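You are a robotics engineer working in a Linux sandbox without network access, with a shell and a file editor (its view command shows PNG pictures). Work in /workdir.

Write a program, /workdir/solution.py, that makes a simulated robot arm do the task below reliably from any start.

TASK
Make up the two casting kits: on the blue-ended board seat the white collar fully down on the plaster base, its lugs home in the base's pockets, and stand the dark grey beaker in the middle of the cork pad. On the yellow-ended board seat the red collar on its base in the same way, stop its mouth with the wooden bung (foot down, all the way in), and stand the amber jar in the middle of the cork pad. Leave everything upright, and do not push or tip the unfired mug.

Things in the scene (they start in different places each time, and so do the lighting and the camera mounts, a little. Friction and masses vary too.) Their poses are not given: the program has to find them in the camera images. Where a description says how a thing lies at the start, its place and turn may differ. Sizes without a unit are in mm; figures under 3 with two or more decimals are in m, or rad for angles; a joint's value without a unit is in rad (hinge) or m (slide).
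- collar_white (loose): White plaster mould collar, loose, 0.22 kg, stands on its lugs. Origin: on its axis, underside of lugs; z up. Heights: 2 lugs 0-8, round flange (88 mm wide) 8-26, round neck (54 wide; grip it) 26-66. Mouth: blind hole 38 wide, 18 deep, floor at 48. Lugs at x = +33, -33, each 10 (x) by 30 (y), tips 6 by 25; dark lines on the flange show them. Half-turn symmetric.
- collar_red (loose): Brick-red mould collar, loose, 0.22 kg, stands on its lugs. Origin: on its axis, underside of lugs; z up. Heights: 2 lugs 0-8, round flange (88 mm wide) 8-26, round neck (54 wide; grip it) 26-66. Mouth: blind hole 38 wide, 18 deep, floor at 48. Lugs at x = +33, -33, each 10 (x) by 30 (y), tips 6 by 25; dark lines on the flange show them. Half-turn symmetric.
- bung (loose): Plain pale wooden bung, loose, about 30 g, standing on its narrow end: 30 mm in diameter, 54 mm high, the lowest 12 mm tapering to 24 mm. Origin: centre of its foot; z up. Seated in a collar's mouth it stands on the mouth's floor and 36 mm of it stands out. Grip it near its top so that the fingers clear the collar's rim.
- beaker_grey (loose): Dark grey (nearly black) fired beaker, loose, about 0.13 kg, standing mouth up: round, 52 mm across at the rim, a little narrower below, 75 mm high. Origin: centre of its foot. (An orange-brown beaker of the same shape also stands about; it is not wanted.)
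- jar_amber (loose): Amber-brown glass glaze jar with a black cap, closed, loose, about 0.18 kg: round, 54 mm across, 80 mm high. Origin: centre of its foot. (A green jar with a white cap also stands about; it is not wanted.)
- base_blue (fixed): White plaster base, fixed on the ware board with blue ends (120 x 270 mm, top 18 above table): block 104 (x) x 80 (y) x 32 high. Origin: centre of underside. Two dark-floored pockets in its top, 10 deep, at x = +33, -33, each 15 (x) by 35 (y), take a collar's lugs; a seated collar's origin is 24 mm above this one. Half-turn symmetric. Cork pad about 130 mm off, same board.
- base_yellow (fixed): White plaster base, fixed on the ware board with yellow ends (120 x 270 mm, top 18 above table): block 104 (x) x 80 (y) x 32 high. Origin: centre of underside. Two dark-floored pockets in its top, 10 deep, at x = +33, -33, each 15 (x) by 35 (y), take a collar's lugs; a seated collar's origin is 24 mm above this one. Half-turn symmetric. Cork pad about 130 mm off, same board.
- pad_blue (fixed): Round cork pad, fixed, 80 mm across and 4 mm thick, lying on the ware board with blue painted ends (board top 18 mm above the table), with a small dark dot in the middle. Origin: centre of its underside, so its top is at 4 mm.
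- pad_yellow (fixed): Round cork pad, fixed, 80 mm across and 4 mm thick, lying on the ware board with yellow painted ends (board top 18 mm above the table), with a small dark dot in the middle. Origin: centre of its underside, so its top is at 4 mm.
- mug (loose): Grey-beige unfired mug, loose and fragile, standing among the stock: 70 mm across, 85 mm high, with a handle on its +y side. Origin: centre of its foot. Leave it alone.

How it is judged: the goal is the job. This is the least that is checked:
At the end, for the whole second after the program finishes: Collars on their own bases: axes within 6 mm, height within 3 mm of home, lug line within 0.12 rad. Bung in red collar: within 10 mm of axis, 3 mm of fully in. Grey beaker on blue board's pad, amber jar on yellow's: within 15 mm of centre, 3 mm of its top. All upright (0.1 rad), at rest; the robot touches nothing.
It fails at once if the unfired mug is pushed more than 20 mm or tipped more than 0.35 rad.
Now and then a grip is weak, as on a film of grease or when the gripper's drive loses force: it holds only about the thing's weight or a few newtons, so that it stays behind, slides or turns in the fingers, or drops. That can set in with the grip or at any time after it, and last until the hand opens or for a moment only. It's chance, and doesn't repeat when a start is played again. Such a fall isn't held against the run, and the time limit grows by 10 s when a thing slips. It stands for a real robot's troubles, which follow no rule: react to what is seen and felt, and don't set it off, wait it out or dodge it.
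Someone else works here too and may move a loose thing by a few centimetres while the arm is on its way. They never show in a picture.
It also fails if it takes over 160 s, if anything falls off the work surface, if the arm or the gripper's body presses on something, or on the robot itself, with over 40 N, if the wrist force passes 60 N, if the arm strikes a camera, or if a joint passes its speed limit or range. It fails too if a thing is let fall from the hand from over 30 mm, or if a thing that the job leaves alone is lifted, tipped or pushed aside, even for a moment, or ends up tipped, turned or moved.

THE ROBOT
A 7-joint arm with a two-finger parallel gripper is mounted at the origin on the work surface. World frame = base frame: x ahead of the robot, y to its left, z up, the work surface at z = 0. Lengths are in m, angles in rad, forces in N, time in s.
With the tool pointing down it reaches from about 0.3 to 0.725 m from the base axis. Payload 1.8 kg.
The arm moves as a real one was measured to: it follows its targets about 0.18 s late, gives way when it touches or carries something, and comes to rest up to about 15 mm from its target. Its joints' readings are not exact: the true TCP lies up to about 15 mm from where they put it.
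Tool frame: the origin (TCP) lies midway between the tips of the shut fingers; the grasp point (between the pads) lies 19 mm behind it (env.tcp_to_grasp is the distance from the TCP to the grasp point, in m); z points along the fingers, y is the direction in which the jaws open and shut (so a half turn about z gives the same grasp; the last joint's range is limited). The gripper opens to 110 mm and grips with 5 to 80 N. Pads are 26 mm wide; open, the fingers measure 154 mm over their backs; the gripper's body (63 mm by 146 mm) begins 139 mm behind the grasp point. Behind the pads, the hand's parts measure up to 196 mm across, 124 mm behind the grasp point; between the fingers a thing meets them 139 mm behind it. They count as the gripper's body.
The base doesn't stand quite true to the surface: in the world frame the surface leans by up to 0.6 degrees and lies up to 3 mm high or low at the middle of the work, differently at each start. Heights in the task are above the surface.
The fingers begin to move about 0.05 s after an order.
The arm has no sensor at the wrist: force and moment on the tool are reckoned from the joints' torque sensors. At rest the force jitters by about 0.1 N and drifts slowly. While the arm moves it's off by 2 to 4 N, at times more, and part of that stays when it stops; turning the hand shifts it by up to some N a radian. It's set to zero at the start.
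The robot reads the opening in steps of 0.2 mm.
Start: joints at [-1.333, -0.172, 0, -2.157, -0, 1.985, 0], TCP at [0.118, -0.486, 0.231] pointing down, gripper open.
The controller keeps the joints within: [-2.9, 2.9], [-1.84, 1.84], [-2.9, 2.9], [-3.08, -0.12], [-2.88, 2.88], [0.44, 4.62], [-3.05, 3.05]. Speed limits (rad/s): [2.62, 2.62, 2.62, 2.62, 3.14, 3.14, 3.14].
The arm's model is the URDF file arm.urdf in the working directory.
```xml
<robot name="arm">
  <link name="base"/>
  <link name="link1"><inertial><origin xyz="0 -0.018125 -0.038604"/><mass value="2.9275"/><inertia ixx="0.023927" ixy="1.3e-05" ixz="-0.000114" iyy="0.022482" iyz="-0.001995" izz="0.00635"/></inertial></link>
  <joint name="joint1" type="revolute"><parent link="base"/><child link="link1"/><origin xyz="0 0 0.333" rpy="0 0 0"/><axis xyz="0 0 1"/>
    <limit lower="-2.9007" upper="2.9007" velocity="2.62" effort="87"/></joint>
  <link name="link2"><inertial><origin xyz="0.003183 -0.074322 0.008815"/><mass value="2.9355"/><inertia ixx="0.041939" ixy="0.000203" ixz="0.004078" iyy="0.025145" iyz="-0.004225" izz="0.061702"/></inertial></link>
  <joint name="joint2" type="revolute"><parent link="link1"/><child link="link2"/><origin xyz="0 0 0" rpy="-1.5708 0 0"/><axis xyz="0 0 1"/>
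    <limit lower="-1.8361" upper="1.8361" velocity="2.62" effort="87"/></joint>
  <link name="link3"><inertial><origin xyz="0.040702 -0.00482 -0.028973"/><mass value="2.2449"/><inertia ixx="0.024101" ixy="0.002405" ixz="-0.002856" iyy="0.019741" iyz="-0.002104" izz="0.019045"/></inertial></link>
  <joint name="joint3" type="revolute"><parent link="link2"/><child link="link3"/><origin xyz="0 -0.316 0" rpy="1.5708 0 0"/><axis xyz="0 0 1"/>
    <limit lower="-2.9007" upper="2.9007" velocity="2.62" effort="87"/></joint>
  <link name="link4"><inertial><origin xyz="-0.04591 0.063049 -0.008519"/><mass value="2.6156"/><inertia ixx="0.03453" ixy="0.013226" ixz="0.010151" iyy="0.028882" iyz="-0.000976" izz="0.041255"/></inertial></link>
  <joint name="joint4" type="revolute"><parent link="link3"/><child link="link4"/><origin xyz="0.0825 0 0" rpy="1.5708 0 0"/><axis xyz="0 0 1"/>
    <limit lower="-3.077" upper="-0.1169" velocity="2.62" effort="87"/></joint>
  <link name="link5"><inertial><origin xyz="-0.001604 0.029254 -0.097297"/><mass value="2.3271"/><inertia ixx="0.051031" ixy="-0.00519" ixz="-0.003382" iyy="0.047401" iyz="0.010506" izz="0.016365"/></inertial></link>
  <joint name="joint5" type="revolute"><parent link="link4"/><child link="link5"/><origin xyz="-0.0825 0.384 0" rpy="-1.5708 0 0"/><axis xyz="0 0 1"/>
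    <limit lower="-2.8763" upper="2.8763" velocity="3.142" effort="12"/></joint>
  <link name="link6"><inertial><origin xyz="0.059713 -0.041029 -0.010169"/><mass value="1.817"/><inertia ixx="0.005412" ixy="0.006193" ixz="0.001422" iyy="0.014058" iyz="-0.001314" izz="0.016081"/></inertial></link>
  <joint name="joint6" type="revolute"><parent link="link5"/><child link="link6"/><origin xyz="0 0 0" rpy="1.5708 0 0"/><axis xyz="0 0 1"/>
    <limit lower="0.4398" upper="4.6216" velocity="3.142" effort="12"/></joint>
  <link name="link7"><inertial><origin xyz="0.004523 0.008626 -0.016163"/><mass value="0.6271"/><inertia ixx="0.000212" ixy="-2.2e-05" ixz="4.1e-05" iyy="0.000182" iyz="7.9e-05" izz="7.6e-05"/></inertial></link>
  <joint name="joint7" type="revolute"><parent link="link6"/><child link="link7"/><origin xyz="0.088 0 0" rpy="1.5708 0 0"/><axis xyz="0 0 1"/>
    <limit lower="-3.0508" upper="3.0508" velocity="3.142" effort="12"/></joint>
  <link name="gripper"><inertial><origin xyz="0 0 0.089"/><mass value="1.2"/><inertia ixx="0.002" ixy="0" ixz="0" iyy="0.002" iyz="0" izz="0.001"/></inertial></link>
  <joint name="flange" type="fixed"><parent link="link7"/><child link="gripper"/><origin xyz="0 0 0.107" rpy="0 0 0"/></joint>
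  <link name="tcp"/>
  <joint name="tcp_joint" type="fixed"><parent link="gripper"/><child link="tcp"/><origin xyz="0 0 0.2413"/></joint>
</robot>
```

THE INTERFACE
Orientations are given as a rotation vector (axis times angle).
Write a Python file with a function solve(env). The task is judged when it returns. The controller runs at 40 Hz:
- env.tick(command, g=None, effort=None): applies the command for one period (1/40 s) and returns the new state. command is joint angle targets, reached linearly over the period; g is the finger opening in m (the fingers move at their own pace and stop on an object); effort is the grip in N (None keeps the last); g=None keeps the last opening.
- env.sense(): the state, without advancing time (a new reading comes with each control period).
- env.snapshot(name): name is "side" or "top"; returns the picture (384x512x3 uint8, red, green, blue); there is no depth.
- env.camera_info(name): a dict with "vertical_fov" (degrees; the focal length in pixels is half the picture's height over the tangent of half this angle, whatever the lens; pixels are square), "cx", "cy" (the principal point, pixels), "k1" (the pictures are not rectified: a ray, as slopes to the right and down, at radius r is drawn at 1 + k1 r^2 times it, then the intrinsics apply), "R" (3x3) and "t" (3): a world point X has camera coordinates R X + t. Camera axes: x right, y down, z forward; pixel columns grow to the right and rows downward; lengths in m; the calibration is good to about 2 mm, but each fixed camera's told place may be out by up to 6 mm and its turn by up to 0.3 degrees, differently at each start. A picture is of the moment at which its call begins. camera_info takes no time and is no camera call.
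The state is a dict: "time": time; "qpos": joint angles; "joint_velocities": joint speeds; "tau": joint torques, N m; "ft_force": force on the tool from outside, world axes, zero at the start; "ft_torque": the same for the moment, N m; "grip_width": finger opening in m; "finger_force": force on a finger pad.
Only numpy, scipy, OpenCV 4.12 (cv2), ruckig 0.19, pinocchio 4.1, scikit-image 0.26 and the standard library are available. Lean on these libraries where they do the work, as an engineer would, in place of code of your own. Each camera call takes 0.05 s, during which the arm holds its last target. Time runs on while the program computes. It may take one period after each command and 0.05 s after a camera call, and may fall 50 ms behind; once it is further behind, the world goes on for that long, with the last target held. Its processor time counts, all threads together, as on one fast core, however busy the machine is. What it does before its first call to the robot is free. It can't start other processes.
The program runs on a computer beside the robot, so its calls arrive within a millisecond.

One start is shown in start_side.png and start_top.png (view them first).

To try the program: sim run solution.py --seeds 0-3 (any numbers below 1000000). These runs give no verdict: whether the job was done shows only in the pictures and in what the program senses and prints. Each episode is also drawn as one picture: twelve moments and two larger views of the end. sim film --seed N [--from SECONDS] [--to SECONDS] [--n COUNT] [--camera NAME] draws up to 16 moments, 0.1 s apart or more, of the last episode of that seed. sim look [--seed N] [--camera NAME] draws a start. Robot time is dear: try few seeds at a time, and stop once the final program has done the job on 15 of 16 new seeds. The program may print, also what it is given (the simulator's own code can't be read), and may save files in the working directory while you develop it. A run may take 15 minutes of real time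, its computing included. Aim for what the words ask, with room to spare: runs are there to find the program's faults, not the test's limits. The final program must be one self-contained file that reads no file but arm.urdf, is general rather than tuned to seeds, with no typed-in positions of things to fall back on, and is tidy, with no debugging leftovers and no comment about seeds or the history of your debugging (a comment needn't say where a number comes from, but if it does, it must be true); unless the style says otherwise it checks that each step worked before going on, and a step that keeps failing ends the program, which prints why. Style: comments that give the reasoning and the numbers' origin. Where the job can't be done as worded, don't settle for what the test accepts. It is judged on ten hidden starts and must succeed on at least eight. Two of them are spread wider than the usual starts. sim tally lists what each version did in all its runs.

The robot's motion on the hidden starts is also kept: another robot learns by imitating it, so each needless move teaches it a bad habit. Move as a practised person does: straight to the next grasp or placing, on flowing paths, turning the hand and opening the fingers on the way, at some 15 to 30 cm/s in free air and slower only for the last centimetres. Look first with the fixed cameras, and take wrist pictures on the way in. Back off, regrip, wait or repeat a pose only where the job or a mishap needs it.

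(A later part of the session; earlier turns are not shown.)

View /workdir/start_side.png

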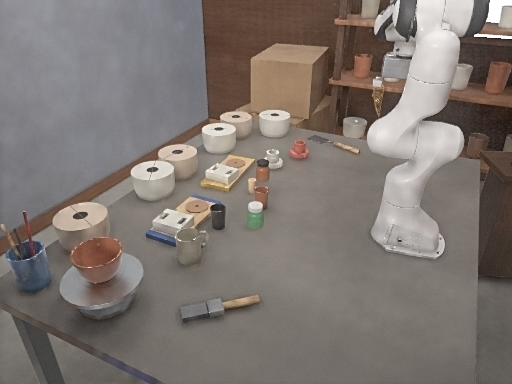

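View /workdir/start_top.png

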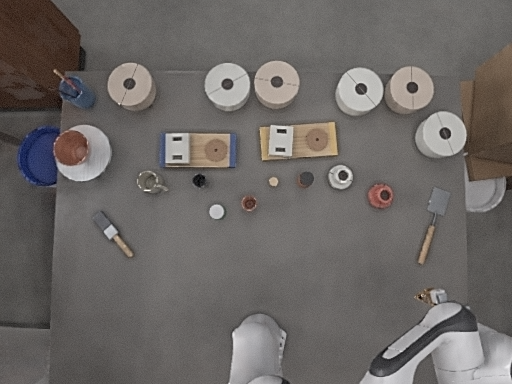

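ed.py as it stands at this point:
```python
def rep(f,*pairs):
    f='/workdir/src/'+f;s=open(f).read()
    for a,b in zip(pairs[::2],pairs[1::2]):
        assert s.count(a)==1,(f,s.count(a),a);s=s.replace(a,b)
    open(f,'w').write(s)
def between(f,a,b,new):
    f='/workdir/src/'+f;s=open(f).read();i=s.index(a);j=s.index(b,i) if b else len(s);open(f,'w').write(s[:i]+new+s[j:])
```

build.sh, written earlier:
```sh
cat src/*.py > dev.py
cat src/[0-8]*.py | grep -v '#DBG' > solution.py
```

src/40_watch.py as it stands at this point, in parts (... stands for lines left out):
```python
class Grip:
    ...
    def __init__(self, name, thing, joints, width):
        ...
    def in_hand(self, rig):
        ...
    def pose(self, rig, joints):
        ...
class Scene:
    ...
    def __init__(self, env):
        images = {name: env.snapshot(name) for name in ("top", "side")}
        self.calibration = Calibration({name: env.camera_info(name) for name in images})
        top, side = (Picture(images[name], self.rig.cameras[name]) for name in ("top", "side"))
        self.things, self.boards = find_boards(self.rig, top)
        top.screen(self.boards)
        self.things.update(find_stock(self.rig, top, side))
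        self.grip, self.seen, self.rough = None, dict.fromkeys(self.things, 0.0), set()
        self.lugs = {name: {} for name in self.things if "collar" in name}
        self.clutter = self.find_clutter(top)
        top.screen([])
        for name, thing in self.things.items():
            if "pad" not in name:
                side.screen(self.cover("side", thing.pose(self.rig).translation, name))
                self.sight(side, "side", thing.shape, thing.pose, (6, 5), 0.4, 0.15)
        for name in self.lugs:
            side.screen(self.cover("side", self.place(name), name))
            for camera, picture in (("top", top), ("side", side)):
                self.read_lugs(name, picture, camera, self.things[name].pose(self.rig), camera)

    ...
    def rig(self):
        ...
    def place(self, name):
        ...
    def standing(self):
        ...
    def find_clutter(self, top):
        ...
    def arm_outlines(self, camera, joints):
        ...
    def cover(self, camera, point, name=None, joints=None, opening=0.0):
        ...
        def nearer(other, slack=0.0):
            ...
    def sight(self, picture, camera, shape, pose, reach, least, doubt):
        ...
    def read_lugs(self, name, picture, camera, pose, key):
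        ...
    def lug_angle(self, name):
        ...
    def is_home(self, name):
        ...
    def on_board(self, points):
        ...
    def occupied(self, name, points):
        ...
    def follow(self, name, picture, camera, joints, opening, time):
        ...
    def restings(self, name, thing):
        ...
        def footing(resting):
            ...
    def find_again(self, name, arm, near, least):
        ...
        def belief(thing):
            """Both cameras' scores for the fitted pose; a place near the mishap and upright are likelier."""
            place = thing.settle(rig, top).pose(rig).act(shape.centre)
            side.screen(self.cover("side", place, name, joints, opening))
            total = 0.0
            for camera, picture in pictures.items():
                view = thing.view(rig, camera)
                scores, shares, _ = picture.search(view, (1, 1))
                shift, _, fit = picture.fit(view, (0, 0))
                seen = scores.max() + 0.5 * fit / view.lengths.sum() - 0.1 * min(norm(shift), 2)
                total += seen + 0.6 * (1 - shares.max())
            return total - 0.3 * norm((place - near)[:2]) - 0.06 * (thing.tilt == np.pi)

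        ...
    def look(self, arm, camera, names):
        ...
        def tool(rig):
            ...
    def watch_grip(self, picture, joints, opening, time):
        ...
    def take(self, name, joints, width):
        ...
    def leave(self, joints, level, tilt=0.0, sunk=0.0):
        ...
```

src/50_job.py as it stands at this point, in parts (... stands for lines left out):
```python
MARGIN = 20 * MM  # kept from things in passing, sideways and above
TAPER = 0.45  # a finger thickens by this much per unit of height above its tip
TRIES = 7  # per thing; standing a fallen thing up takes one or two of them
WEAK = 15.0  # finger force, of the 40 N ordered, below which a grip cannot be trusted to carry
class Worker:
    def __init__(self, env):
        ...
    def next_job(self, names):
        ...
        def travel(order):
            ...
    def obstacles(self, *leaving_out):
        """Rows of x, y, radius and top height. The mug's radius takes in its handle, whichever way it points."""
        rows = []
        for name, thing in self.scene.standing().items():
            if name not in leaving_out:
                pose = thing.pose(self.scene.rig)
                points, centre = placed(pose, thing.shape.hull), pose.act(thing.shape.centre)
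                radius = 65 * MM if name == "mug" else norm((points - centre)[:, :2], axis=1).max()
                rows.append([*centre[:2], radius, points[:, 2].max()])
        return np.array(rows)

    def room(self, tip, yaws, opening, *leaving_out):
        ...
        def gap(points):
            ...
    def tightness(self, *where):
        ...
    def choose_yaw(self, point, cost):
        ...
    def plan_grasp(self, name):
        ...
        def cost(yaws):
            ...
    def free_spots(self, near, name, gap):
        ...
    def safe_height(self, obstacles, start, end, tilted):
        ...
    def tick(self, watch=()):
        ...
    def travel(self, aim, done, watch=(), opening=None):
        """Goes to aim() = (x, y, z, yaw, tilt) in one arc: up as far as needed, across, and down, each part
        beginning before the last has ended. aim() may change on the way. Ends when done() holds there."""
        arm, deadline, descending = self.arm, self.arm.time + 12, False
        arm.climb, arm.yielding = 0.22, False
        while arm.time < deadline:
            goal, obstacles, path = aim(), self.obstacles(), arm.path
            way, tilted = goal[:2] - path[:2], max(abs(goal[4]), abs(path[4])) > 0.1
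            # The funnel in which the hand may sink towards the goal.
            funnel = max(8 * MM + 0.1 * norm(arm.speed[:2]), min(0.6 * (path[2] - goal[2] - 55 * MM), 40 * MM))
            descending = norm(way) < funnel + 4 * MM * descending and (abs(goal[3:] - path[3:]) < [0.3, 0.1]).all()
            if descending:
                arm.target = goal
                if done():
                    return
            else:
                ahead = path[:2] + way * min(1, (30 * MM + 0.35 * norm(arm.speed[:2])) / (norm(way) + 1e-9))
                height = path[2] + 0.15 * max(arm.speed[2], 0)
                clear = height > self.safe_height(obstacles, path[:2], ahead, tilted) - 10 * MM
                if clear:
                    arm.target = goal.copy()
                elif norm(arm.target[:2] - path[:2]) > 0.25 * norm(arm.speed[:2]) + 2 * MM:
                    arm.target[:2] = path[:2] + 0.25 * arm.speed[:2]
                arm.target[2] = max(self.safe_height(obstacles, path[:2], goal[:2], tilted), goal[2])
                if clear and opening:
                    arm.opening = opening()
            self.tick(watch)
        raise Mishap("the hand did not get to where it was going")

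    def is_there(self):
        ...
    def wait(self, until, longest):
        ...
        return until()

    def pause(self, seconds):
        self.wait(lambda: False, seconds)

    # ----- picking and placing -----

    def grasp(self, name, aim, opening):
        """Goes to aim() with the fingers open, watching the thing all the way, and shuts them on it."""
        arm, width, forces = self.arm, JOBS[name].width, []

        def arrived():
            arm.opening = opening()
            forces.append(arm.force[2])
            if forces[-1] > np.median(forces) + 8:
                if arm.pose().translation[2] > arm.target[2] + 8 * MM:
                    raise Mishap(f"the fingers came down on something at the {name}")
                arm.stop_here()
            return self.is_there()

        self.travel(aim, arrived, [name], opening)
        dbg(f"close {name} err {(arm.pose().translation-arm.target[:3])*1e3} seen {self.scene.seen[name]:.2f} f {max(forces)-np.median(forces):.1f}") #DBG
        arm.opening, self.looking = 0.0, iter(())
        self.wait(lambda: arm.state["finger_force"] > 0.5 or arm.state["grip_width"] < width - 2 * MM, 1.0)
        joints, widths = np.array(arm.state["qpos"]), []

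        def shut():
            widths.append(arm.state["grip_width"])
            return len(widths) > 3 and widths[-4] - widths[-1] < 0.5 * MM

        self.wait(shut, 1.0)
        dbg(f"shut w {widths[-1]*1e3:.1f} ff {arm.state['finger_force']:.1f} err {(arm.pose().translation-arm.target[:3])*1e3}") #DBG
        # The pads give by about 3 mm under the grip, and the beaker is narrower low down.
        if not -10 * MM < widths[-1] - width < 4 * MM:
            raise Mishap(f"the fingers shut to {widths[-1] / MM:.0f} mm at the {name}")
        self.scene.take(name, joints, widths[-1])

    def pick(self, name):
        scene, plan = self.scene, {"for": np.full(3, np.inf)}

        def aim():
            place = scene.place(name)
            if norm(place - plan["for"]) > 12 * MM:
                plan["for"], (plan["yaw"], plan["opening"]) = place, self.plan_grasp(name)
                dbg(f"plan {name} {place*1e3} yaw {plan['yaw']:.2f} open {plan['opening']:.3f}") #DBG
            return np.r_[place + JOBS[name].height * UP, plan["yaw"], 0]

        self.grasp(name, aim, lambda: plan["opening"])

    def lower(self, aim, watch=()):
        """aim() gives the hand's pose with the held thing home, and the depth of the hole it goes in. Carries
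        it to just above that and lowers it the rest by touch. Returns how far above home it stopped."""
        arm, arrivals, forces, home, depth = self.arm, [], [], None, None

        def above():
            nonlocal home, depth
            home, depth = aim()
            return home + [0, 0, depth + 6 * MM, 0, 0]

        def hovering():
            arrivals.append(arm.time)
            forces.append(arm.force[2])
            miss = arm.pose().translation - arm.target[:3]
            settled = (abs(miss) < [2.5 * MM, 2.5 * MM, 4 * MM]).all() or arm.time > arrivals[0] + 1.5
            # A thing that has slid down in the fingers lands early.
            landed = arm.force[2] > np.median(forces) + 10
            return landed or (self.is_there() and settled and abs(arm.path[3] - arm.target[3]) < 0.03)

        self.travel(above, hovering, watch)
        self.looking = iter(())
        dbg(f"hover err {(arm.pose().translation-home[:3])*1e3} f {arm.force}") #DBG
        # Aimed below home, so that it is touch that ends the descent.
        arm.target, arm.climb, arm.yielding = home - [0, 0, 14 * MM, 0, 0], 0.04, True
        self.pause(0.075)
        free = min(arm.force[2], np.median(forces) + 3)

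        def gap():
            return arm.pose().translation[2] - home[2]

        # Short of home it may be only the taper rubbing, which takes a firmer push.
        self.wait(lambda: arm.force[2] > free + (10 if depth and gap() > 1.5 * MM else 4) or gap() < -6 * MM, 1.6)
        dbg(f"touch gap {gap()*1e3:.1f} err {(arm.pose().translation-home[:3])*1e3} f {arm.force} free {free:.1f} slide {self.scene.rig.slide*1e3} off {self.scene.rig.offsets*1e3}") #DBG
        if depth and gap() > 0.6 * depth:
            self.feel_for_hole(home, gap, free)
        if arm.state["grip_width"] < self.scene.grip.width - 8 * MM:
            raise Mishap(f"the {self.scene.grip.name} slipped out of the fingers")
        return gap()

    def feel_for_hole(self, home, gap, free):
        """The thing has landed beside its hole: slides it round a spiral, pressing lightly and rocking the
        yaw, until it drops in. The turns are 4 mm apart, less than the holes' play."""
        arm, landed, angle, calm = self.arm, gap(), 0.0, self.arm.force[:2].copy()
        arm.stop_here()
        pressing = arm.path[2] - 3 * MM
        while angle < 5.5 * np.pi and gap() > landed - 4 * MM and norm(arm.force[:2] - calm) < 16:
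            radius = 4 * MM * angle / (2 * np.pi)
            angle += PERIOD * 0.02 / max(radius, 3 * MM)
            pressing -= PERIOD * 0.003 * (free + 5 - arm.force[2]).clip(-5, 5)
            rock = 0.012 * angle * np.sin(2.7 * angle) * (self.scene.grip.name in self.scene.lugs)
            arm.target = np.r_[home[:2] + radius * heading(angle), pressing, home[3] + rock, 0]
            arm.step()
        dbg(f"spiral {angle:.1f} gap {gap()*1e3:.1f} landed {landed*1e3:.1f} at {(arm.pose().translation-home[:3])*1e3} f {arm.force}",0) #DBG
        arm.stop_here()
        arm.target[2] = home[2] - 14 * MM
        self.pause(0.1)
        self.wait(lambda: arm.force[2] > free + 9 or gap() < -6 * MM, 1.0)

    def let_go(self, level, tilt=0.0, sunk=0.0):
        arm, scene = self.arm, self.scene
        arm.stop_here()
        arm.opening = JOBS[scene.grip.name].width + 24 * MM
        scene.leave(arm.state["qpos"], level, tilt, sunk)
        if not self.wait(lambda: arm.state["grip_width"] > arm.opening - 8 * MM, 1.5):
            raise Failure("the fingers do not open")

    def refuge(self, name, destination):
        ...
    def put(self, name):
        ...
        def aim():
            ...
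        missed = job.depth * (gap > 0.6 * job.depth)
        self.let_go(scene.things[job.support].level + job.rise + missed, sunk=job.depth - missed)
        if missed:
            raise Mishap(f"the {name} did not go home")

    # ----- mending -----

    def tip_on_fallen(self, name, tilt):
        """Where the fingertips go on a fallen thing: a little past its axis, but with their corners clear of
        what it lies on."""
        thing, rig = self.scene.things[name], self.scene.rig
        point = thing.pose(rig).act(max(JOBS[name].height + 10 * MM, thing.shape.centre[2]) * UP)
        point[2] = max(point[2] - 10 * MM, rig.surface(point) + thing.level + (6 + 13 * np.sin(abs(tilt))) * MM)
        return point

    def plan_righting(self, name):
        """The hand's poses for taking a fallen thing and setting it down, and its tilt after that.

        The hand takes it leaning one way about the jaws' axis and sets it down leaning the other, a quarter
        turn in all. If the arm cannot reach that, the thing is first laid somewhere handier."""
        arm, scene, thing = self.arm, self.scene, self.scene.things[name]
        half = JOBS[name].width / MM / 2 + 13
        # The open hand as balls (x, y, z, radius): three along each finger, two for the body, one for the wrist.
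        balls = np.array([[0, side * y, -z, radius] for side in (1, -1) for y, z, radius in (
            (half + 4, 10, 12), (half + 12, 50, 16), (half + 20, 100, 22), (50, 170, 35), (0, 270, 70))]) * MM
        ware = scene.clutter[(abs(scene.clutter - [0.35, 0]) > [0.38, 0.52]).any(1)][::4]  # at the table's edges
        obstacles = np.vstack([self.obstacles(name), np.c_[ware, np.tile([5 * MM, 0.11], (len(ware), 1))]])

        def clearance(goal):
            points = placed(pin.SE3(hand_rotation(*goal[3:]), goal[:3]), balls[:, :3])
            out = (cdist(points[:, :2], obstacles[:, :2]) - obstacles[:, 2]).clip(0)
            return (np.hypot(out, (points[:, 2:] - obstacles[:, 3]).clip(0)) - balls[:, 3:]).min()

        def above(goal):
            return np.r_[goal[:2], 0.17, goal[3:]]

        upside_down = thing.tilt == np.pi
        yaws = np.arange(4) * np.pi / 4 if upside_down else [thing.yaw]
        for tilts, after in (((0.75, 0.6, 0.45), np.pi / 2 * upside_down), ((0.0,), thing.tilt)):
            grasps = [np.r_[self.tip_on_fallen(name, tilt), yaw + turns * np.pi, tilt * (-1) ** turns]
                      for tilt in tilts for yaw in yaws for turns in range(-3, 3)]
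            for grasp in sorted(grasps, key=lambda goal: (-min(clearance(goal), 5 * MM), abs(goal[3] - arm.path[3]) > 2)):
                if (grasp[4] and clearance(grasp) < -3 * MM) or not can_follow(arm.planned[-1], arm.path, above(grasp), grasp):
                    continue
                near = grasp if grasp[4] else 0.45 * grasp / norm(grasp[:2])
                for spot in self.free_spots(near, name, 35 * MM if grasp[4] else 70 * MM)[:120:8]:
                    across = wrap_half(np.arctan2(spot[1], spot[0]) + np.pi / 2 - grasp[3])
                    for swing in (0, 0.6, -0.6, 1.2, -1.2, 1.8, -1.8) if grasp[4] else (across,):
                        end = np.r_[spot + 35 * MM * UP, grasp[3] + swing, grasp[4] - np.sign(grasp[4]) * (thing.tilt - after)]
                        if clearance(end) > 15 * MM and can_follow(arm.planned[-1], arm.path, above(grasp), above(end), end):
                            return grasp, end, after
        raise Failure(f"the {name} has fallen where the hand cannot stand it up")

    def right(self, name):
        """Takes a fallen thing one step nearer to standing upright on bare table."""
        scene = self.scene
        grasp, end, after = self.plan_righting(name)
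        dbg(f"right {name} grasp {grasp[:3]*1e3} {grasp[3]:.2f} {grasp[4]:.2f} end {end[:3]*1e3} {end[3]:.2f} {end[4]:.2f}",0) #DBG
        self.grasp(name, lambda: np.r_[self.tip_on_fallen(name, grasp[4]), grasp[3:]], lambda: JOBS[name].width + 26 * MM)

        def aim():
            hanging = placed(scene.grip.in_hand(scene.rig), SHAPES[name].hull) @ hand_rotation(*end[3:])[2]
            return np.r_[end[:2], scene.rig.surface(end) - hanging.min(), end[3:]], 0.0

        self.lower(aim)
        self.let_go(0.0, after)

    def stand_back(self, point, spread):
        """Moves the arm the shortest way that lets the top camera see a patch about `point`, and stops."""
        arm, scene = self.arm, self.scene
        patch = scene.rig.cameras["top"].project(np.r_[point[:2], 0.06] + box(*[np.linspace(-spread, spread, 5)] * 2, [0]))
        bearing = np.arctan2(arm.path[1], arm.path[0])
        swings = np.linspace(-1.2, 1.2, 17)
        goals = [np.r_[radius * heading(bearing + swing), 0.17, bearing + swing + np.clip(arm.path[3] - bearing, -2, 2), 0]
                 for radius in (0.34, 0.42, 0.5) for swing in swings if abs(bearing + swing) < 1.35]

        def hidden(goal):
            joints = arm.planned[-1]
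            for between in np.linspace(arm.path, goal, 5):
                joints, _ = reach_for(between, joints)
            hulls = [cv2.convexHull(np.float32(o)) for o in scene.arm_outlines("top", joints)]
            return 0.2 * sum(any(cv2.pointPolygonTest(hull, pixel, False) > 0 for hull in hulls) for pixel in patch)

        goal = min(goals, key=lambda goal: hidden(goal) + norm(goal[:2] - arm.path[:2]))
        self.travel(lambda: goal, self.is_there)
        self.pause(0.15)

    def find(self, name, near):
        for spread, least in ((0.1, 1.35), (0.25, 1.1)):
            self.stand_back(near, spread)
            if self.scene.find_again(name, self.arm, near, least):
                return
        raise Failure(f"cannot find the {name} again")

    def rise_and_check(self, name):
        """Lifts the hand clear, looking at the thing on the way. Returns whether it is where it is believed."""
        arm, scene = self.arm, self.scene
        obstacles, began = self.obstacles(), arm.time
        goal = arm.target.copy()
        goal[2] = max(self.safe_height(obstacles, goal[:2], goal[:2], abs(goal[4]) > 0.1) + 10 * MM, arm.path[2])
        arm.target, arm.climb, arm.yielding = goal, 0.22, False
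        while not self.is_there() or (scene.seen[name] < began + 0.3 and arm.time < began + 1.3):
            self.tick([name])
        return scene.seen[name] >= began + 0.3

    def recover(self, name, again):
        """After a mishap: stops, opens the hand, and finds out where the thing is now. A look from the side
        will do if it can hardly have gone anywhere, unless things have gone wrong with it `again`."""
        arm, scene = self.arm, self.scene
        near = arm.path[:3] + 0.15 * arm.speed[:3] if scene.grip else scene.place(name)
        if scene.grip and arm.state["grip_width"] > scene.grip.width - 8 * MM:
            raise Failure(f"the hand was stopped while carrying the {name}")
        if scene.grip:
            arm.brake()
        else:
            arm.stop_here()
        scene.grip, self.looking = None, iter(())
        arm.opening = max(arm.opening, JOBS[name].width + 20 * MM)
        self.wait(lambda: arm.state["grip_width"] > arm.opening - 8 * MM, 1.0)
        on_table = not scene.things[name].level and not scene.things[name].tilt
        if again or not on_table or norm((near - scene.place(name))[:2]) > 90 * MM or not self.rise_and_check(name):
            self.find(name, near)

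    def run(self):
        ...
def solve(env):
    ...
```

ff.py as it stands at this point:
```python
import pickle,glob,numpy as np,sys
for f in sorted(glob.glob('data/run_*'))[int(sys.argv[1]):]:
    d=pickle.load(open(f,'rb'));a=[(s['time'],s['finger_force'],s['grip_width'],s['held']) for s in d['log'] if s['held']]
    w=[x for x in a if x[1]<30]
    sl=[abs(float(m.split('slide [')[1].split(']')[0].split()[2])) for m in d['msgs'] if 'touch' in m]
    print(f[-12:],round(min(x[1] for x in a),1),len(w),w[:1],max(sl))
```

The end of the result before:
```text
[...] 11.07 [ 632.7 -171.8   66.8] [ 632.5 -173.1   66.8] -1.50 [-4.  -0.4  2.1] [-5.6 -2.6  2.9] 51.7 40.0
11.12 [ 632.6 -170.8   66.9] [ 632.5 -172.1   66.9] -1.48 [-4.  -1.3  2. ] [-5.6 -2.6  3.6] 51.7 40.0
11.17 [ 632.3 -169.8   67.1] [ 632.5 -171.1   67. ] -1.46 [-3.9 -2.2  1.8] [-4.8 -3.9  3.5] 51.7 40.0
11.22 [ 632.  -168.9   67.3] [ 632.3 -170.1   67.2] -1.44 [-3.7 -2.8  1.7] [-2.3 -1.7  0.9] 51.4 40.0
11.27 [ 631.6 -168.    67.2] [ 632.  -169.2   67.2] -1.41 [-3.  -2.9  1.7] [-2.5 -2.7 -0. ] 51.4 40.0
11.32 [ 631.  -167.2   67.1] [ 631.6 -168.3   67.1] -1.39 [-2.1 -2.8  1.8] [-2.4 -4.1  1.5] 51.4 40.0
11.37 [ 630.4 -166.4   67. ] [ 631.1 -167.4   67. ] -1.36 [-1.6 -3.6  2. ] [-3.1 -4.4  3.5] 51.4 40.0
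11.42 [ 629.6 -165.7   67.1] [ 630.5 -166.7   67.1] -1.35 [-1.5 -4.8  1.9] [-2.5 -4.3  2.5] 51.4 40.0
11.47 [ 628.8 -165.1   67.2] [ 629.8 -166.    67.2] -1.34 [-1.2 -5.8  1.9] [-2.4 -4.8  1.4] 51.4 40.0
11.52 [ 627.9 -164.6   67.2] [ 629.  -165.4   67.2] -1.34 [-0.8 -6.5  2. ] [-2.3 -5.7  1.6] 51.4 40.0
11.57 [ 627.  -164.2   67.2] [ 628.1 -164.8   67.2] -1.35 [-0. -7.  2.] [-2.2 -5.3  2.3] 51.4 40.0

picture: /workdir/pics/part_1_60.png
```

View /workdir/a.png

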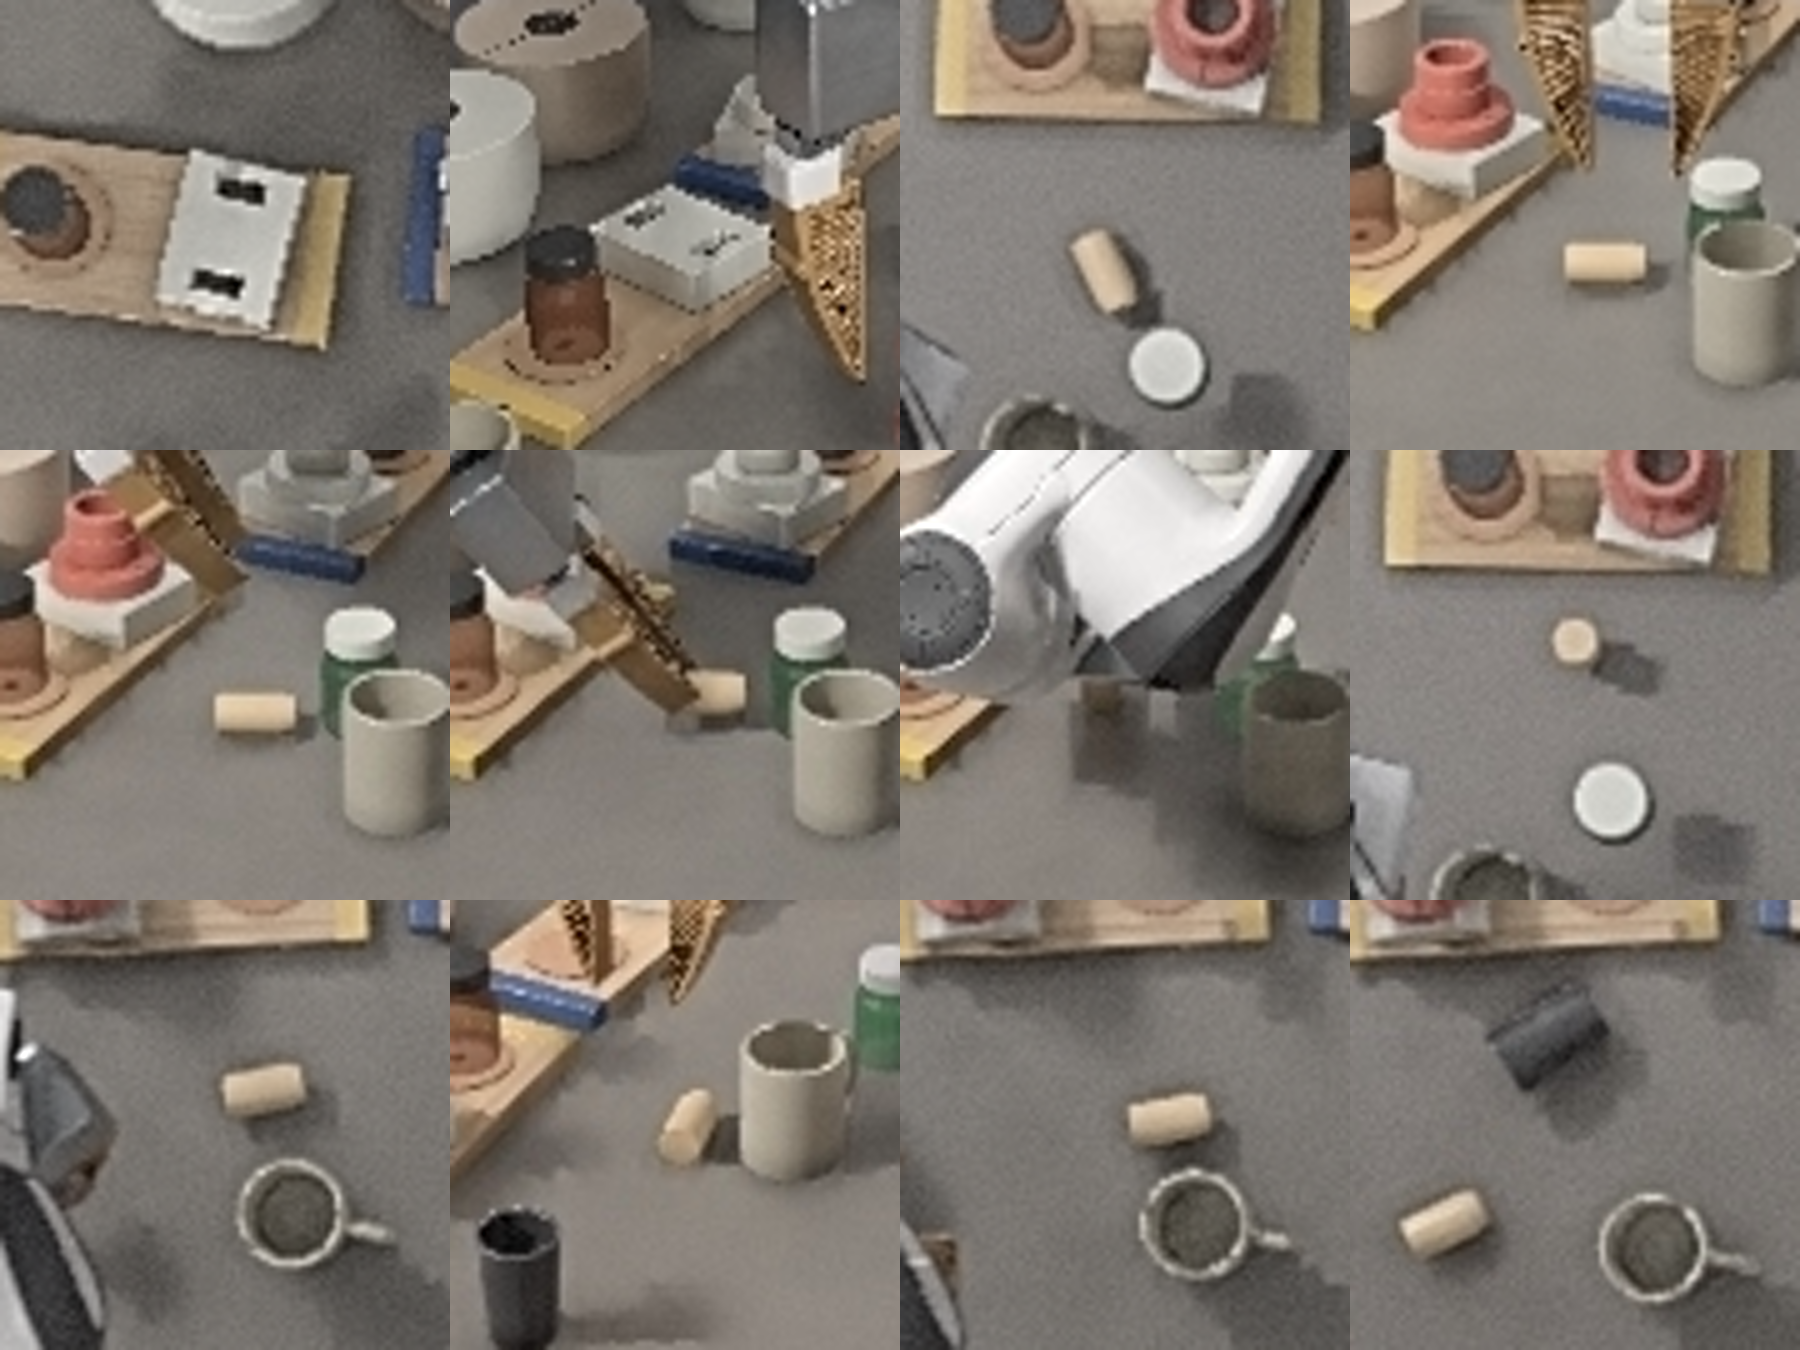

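```bash
cd /workdir; python3 - <<'E'
from ed import *
rep('40_watch.py','''        self.clutter = self.find_clutter(top)
''','''        self.clutter = self.find_clutter(top)
        # Round the table's edges the clutter is other ware, a little taller than the stock.
        ware = self.clutter[(abs(self.clutter - [0.35, 0]) > [0.39, 0.53]).any(1)][::4]
        self.ware = np.c_[ware, np.tile([5 * MM, 0.1], (len(ware), 1))]
''','''            return total - 0.3 * norm((place - near)[:2]) - 0.06 * (thing.tilt == np.pi)''',
'''            return total - 0.3 * norm((place - near)[:2]) - 0.12 * (thing.tilt == np.pi)''',
'upright are likelier','right way up are likelier')
rep('50_job.py','        return np.array(rows)\n','        return np.vstack([rows, self.scene.ware])\n')
between('50_job.py','    def grasp(','        dbg(f"close','''    def grasp(self, name, aim, opening, width):
        """Goes to aim() with the fingers open, watching the thing all the way, and shuts them on it."""
        arm, scene, forces, last_far = self.arm, self.scene, [], self.arm.time

        def watched_aim():
            nonlocal last_far
            goal = aim()
            if norm(goal[:2] - arm.path[:2]) > 0.12:
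                last_far = arm.time
            return goal

        def arrived():
            arm.opening = opening()
            # Unless the thing was seen standing as the hand drew near, the fingers may land on it: go gently.
            arm.climb = 0.2 if scene.seen[name] >= last_far and not scene.things[name].tilt else 0.07
            forces.append(arm.force[2])
            if forces[-1] > np.median(forces) + 8:
                if arm.pose().translation[2] > arm.target[2] + 8 * MM:
                    raise Mishap(f"the fingers came down on something at the {name}")
                arm.stop_here()
            return self.is_there()

        self.travel(watched_aim, arrived, [name], opening)
''')
rep('50_job.py','self.grasp(name, aim, lambda: plan["opening"])','self.grasp(name, aim, lambda: plan["opening"], JOBS[name].height and JOBS[name].width)'.replace('JOBS[name].height and ',''),
'''                ahead = path''','''                arm.climb = 0.22
                ahead = path''','        arm.climb, arm.yielding = 0.22, False\n        while arm.time < deadline','        arm.climb, arm.yielding = 0.22, False\n        while arm.time < deadline',
'seen {self.scene.seen[name]:.2f}','seen {scene.seen[name]:.2f} climb {arm.climb}','self.scene.take(name','scene.take(name',
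'''        self.wait(lambda: arm.force[2] > free + (10 if depth and gap() > 1.5 * MM else 4) or gap() < -6 * MM, 1.6)
''','''        self.wait(lambda: arm.force[2] > free + 4 or gap() < -6 * MM, 1.6)
        if depth:
            self.wait(lambda: gap() < 1.5 * MM or (arm.force[2] > free + 10 and lag() > 5 * MM), 0.6)
''','''        # Short of home it may be only the taper rubbing, which takes a firmer push.
''','''        def lag():
            return arm.pose().translation[2] - arm.path[2]

        # A first touch short of home may be only the taper rubbing, which takes a firmer, steady push.
''','home - [0, 0, 14 * MM, 0, 0], 0.04','home - [0, 0, 10 * MM, 0, 0], 0.04','home[2] - 14 * MM','home[2] - 10 * MM',
'self.feel_for_hole(home, gap, free)','self.feel_for_hole(home, gap, free)',
'''        while angle < 5.5 * np.pi and gap() > landed - 4 * MM and norm(arm.force[:2] - calm) < 16:
''','''        # If it will not follow sideways it is in the hole already.
        while (angle < 5.5 * np.pi and gap() > max(landed - 4 * MM, 3 * MM)
               and norm((arm.pose().translation - arm.path[:3])[:2]) < 7 * MM):
''','arm, landed, angle, calm = self.arm, gap(), 0.0, self.arm.force[:2].copy()','arm, landed, angle = self.arm, gap(), 0.0')
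between('50_job.py','    def tip_on_fallen','    def rise_and_check','''    def tip_on_fallen(self, name, tilt):
        """Where the fingertips go on a fallen thing: a little past its axis, but with their corners clear of
        what it lies on. A leaning hand takes it nearer its top, to keep the fingers off the table later."""
        thing, rig = self.scene.things[name], self.scene.rig
        point = thing.pose(rig).act((JOBS[name].height + 10 * MM if tilt else thing.shape.centre[2]) * UP)
        point[2] = max(point[2] - 10 * MM, rig.surface(point) + thing.level + (6 + 13 * np.sin(abs(tilt))) * MM)
        return point

    def clearance(self, goal, opening, obstacles):
        """The gap between obstacles and the hand in any attitude, the hand being taken as balls: four along
        each finger, two for the body and one for the wrist."""
        half = opening / MM / 2
        balls = np.array([[0, side * y, -z, radius] for side in (1, -1) for y, z, radius in (
            (half, 8, 10), (half + 6, 30, 14), (half + 12, 60, 18), (half + 20, 100, 22), (50, 170, 35), (0, 270, 70))]) * MM
        points = placed(pin.SE3(hand_rotation(*goal[3:]), goal[:3]), balls[:, :3])
        out = (cdist(points[:, :2], obstacles[:, :2]) - obstacles[:, 2]).clip(0)
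        return (np.hypot(out, (points[:, 2:] - obstacles[:, 3]).clip(0)) - balls[:, 3:]).min()

    def plan_righting(self, name):
        """For a fallen thing: the hand's poses to take it and to set it down, its width between the jaws, and
        its tilt afterwards.

        The hand takes it leaning one way about the jaws' axis and sets it down leaning the other, a quarter
        turn in all. Where there is no room or reach for that, the thing is first laid somewhere handier,
        taken across its width or else end to end."""
        arm, thing, obstacles = self.arm, self.scene.things[name], self.obstacles(name)
        width, upside_down = JOBS[name].width, thing.tilt == np.pi
        yaws = np.arange(4) * np.pi / 4 if upside_down else [thing.yaw]
        ways = [((0.75, 0.6, 0.45), yaws, width, np.pi / 2 * upside_down), ((0.0,), yaws, width, thing.tilt)]
        if not upside_down:
            ways.append(((0.0,), [thing.yaw + np.pi / 2], thing.shape.height, thing.tilt))

        def above(goal):
            return np.r_[goal[:2], 0.17, goal[3:]]

        for tilts, yaws, width, after in ways:
            grasps = [np.r_[self.tip_on_fallen(name, tilt), yaw + turns * np.pi, tilt * (-1) ** turns]
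                      for tilt in tilts for yaw in yaws for turns in range(-3, 3)]
            for grasp in sorted(grasps, key=lambda goal: abs(goal[3] - arm.path[3]) > 2):
                if (self.clearance(grasp, width + 22 * MM, obstacles) < 0
                        or not can_follow(arm.planned[-1], arm.path, above(grasp), grasp)):
                    continue
                leaning = grasp[4] != 0
                near = grasp if leaning else 0.45 * grasp / norm(grasp[:2])
                for spot in self.free_spots(near, name, 35 * MM if leaning else 70 * MM)[:120:8]:
                    # Handiest is with its axis square to the line from the robot's base.
                    square = wrap_half(np.arctan2(spot[1], spot[0]) + np.pi / 2 - thing.yaw)
                    for swing in (0, 0.6, -0.6, 1.2, -1.2, 1.8, -1.8) if leaning else (square,):
                        end = np.r_[spot + 35 * MM * UP, grasp[3] + swing, grasp[4] - np.sign(grasp[4]) * (thing.tilt - after)]
                        if (self.clearance(end, width + 24 * MM, obstacles) > 12 * MM
                                and can_follow(arm.planned[-1], arm.path, above(grasp), above(end), end)):
                            return grasp, end, width, after
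        raise Failure(f"the {name} has fallen where the hand cannot take it without pushing something else")

    def right(self, name):
        """Takes a fallen thing one step nearer to standing upright on bare table."""
        scene = self.scene
        grasp, end, width, after = self.plan_righting(name)
        dbg(f"right {name} grasp {grasp[:3]*1e3} {grasp[3]:.2f} {grasp[4]:.2f} end {end[:3]*1e3} {end[3]:.2f} {end[4]:.2f}",0) #DBG

        def take():
            tip = self.tip_on_fallen(name, grasp[4])
            if norm(tip - grasp[:3]) > 8 * MM:
                raise Mishap(f"the {name} has rolled on")
            return np.r_[tip, grasp[3:]]

        def set_down():
            hanging = placed(scene.grip.in_hand(scene.rig), SHAPES[name].hull) @ hand_rotation(*end[3:])[2]
            return np.r_[end[:2], scene.rig.surface(end) - hanging.min(), end[3:]], 0.0

        self.grasp(name, take, lambda: width + 22 * MM, width)
        self.lower(set_down)
        self.let_go(0.0, after)

    def stand_back(self, point, spread):
        """Moves the arm the shortest way that lets the top camera see a patch about `point`, and stops."""
        arm, scene = self.arm, self.scene
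        patch = box(*[np.linspace(-half, half, 5) for half in np.broadcast_to(spread, 2)], [0]) + [*point[:2], 0.06]
        patch = scene.rig.cameras["top"].project(patch)
        twist = np.clip(arm.path[3] - np.arctan2(arm.path[1], arm.path[0]), -2, 2)
        goals = [np.r_[radius * heading(bearing), 0.17, bearing + twist, 0]
                 for radius in (0.34, 0.42, 0.5) for bearing in np.linspace(-1.35, 1.35, 19)]

        def hidden(goal):
            joints = arm.planned[-1]
            for between in np.linspace(arm.path, goal, 6):
                joints, _ = reach_for(between, joints)
            hulls = [cv2.convexHull(np.float32(outline)) for outline in scene.arm_outlines("top", joints)]
            return np.mean([any(cv2.pointPolygonTest(hull, pixel, False) > 0 for hull in hulls) for pixel in patch])

        # No straight way is taken that cuts in close to the robot's own base.
        goals = [goal for goal in goals if norm(np.linspace(arm.path[:2], goal[:2], 9)[1:], axis=1).min() > 0.27]
        goal = min(goals, key=lambda goal: 5 * hidden(goal) + norm(goal[:2] - arm.path[:2]))
        self.travel(lambda: goal, self.is_there)
        self.pause(0.15)

    def find(self, name, near):
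        """Looks for a lost thing, first round the mishap, then with more and more of the table in view."""
        middle = np.array([0.45, 0, 0])
        for point, spread, least in ((near, 0.1, 1.35), (middle, (0.2, 0.5), 1.35), (middle, (0.2, 0.5), 1.1)):
            self.stand_back(point, spread)
            if self.scene.find_again(name, self.arm, near, least):
                return
        raise Failure(f"cannot find the {name} again")

''')
rep('50_job.py','arm.opening = JOBS[scene.grip.name].width + 24 * MM','arm.opening = min(scene.grip.width + 27 * MM, 0.11)',
'''        if scene.grip:
            arm.brake()
        else:
            arm.stop_here()
''','''        if norm(arm.speed[:2]) > 0.05 or arm.speed[2] > 0.02:
            arm.brake()
        else:
            arm.stop_here()
''')
E
echo "{}" > fault; echo 0 > level; sh build.sh; sim run dev.py --seeds 66-73 | cut -c1-250 | grep -v drawn
cat > st.py <<'E'
import pickle,glob,numpy as np,sys,re
G=[];H=[];slow=0
for f in sorted(glob.glob('data/run_*'))[-int(sys.argv[1]):]:
    d=pickle.load(open(f,'rb'))
    for m in d['msgs']:
        if 'touch' in m:G.append(float(m.split()[3]))
        if 'climb 0.07' in m:print(f[-10:],m)
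    dt=np.diff([s['time'] for s in d['log']]);print(f[-10:],'start',d['log'][0]['time'],'stalls',(dt>.08).sum(),dt.max().round(2),'minff',min(s['finger_force'] for s in d['log'] if s['held']))
print(np.round(G,1))
E
python3 st.py 8
```

```text
seed 66: ran (29.83 s, 0.86 s of it while the program computed)
  peaks (forces smoothed over 0.04 s; joint_speed as a share of its limit): {'wrist_N': 11.18, 'joint_speed': 0.56}; upsets: ['collar_white was moved 17 mm at 1.6 s']
  printed:
    1.79 collar_white moved by [  9.5 -14.4  -0.1] top sc 0.96 here 0.59 share 1.00
    25.89 DONE
    28.24 END hite [-1.6  0.4](0.9) _red [-3.   2.4](0.5) bung [-0.8  2.3](0.8) grey [-2.6 -0.1](0.6) mber [-2.9  1. ](0.6)
    file run_1799222618286340409.pkl
seed 67: ran (33.48 s, 0.93 s of it while the program computed)
  peaks (forces smoothed over 0.04 s; joint_speed as a share of its limit): {'wrist_N': 13.32, 'joint_speed': 0.45}
  printed:
    30.17 DONE
    31.89 END hite [-0.4  1.6](0.8) _red [-1.8 -0.2](0.5) bung [1.1 0.3](0.9) grey [-1.  -1.4](0.6) mber [0.3 0.8](0.6)
    file run_1799222654319588807.pkl
seed 68: ran (32.76 s, 0.71 s of it while the program computed)
  peaks (forces smoothed over 0.04 s; joint_speed as a share of its limit): {'wrist_N': 9.87, 'joint_speed': 0.58}; upsets: ['collar_white was moved 26 mm at 1.8 s']
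  printed:
    1.94 collar_white moved by [ 8.7 22.9  0.1] side sc 0.87 here 0.50 share 1.00
    29.42 DONE
    31.27 END hite [-0.8 -0.4](0.8) _red [-1.7  4.2](0.6) bung [-0.1  1.2](0.8) grey [-0.4  1. ](0.7) mber [-1.2  0.7](0.7)
    file run_1799222621755329874.pkl
seed 69: ran (32.48 s, 0.88 s of it while the program computed)
  peaks (forces smoothed over 0.04 s; joint_speed as a share of its limit): {'wrist_N': 10.35, 'joint_speed': 0.46}; upsets: ['collar_white was moved 24 mm at 2.2 s']
  printed:
    2.73 collar_white moved by [23.4  3.   0.1] top sc 0.99 here 0.41 share 1.00
    29.38 DONE
    30.93 END hite [-1.   0.7](0.8) _red [-1.1  5. ](0.4) bung [-1.   2.6](0.7) grey [1.  2.5](0.6) mber [-0.5 -0.7](0.7)
    file run_1799222615157752715.pkl
seed 70: ran (32.91 s, 0.96 s of it while the program computed)
  peaks (forces smoothed over 0.04 s; joint_speed as a share of its limit): {'wrist_N': 13.31, 'joint_speed': 0.53}; upsets: ['collar_white was moved 34 mm at 5.0 s']
  printed:
    5.92 collar_white moved by [-33.    3.   -0.1] side sc 0.88 here 0.23 share 1.00
    26.07 weak 9.0 refuge [ 540.  -100.    -3.8] 0.0 from [532.9 -72.3 147. ]
    30.12 DONE
    31.43 END hite [-1.6  1.9](0.8) _red [0.5 5.5](0.5) bung [1.2 1.6](0.8) grey [-0.2  2.9](0.6) mber [0.3 0.9](0.7)
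    file run_1799222720343159315.pkl
seed 71: ran (28.97 s, 0.78 s of it while the program computed)
  peaks (forces smoothed over 0.04 s; joint_speed as a share of its limit): {'wrist_N': 9.73, 'joint_speed': 0.5}; upsets: ['collar_white was moved 26 mm at 9.2 s']
  printed:
    10.81 collar_white moved by [ 21.7 -13.8   0.2] side sc 0.58 here 0.30 share 1.00
    16.63 beaker_orange moved by [-3.4 -6.3  0. ] top sc 0.77 here 0.62 share 0.51
    25.81 DONE
    27.41 END hite [-1.2  2.5](0.8) _red [-2.2  2.6](0.5) bung [-0.7  0.5](0.8) grey [-1.2  3.5](0.7) mber [-1.9 -0.3](0.7)
    file run_1799222707436970885.pkl
seed 72: ran (32.12 s, 0.72 s of it while the program computed)
  peaks (forces smoothed over 0.04 s; joint_speed as a share of its limit): {'wrist_N': 10.42, 'joint_speed': 0.61}; upsets: ['collar_white was moved 23 mm at 5.0 s']
  printed:
    6.84 collar_white moved by [18.9 12.7 -0. ] side sc 0.67 here 0.08 share 0.55
    27.84 DONE
    30.62 END hite [0.6 1.5](0.9) _red [-1.  -0.5](0.5) bung [-1.5  1.7](0.7) grey [-0.   1.7](0.6) mber [-1.2 -2.1](0.7)
    file run_1799222720275083850.pkl
seed 73: ran (31.31 s, 1.06 s of it while the program computed)
  peaks (forces smoothed over 0.04 s; joint_speed as a share of its limit): {'wrist_N': 12.31, 'joint_speed': 0.62}
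  printed:
    27.25 DONE
    29.80 END hite [-0.4  0.3](0.9) _red [-2.1 -1.4](0.5) bung [-1.9  1.3](0.8) grey [ 1.7 -0.8](0.6) mber [1.3 0.4](0.8)
    file run_1799222747933717959.pkl
8 run
752715.pkl start 0.85 stalls 0 0.08 minff 39.97232254194387
340409.pkl start 0.7917 stalls 0 0.08 minff 39.985934195210575
329874.pkl start 0.7417 stalls 0 0.08 minff 32.58999253869149
588807.pkl 20.59 close bung err [-0.1  0.3  1.5] seen 15.89 climb 0.07 f 1.0
588807.pkl start 0.8667 stalls 0 0.08 minff 2.39751952511142
970885.pkl start 0.7333 stalls 0 0.08 minff 39.978274696989615
083850.pkl start 0.6917 stalls 1 0.12 minff 25.542744652193505
159315.pkl start 0.95 stalls 1 0.12 minff 2.6343117483338574
717959.pkl start 0.975 stalls 2 0.12 minff 39.985859674116
[-0.6 -0.2  2.1 -0.2  1.2 -0.5  1.  -2.7  0.8 -0.5 -0.4  0.2 -1.3 -0.4
 -1.1  0.1 -0.6  0.9  3.2  0.6 -0.6 -1.5 -0.2  0.8  0.6 -1.4  1.5 -0.2
  0.9  0.3  0.6  2.5  0.4  6.7  4.6  1.4  1.1  0.6 -0.1 -0.5]
```

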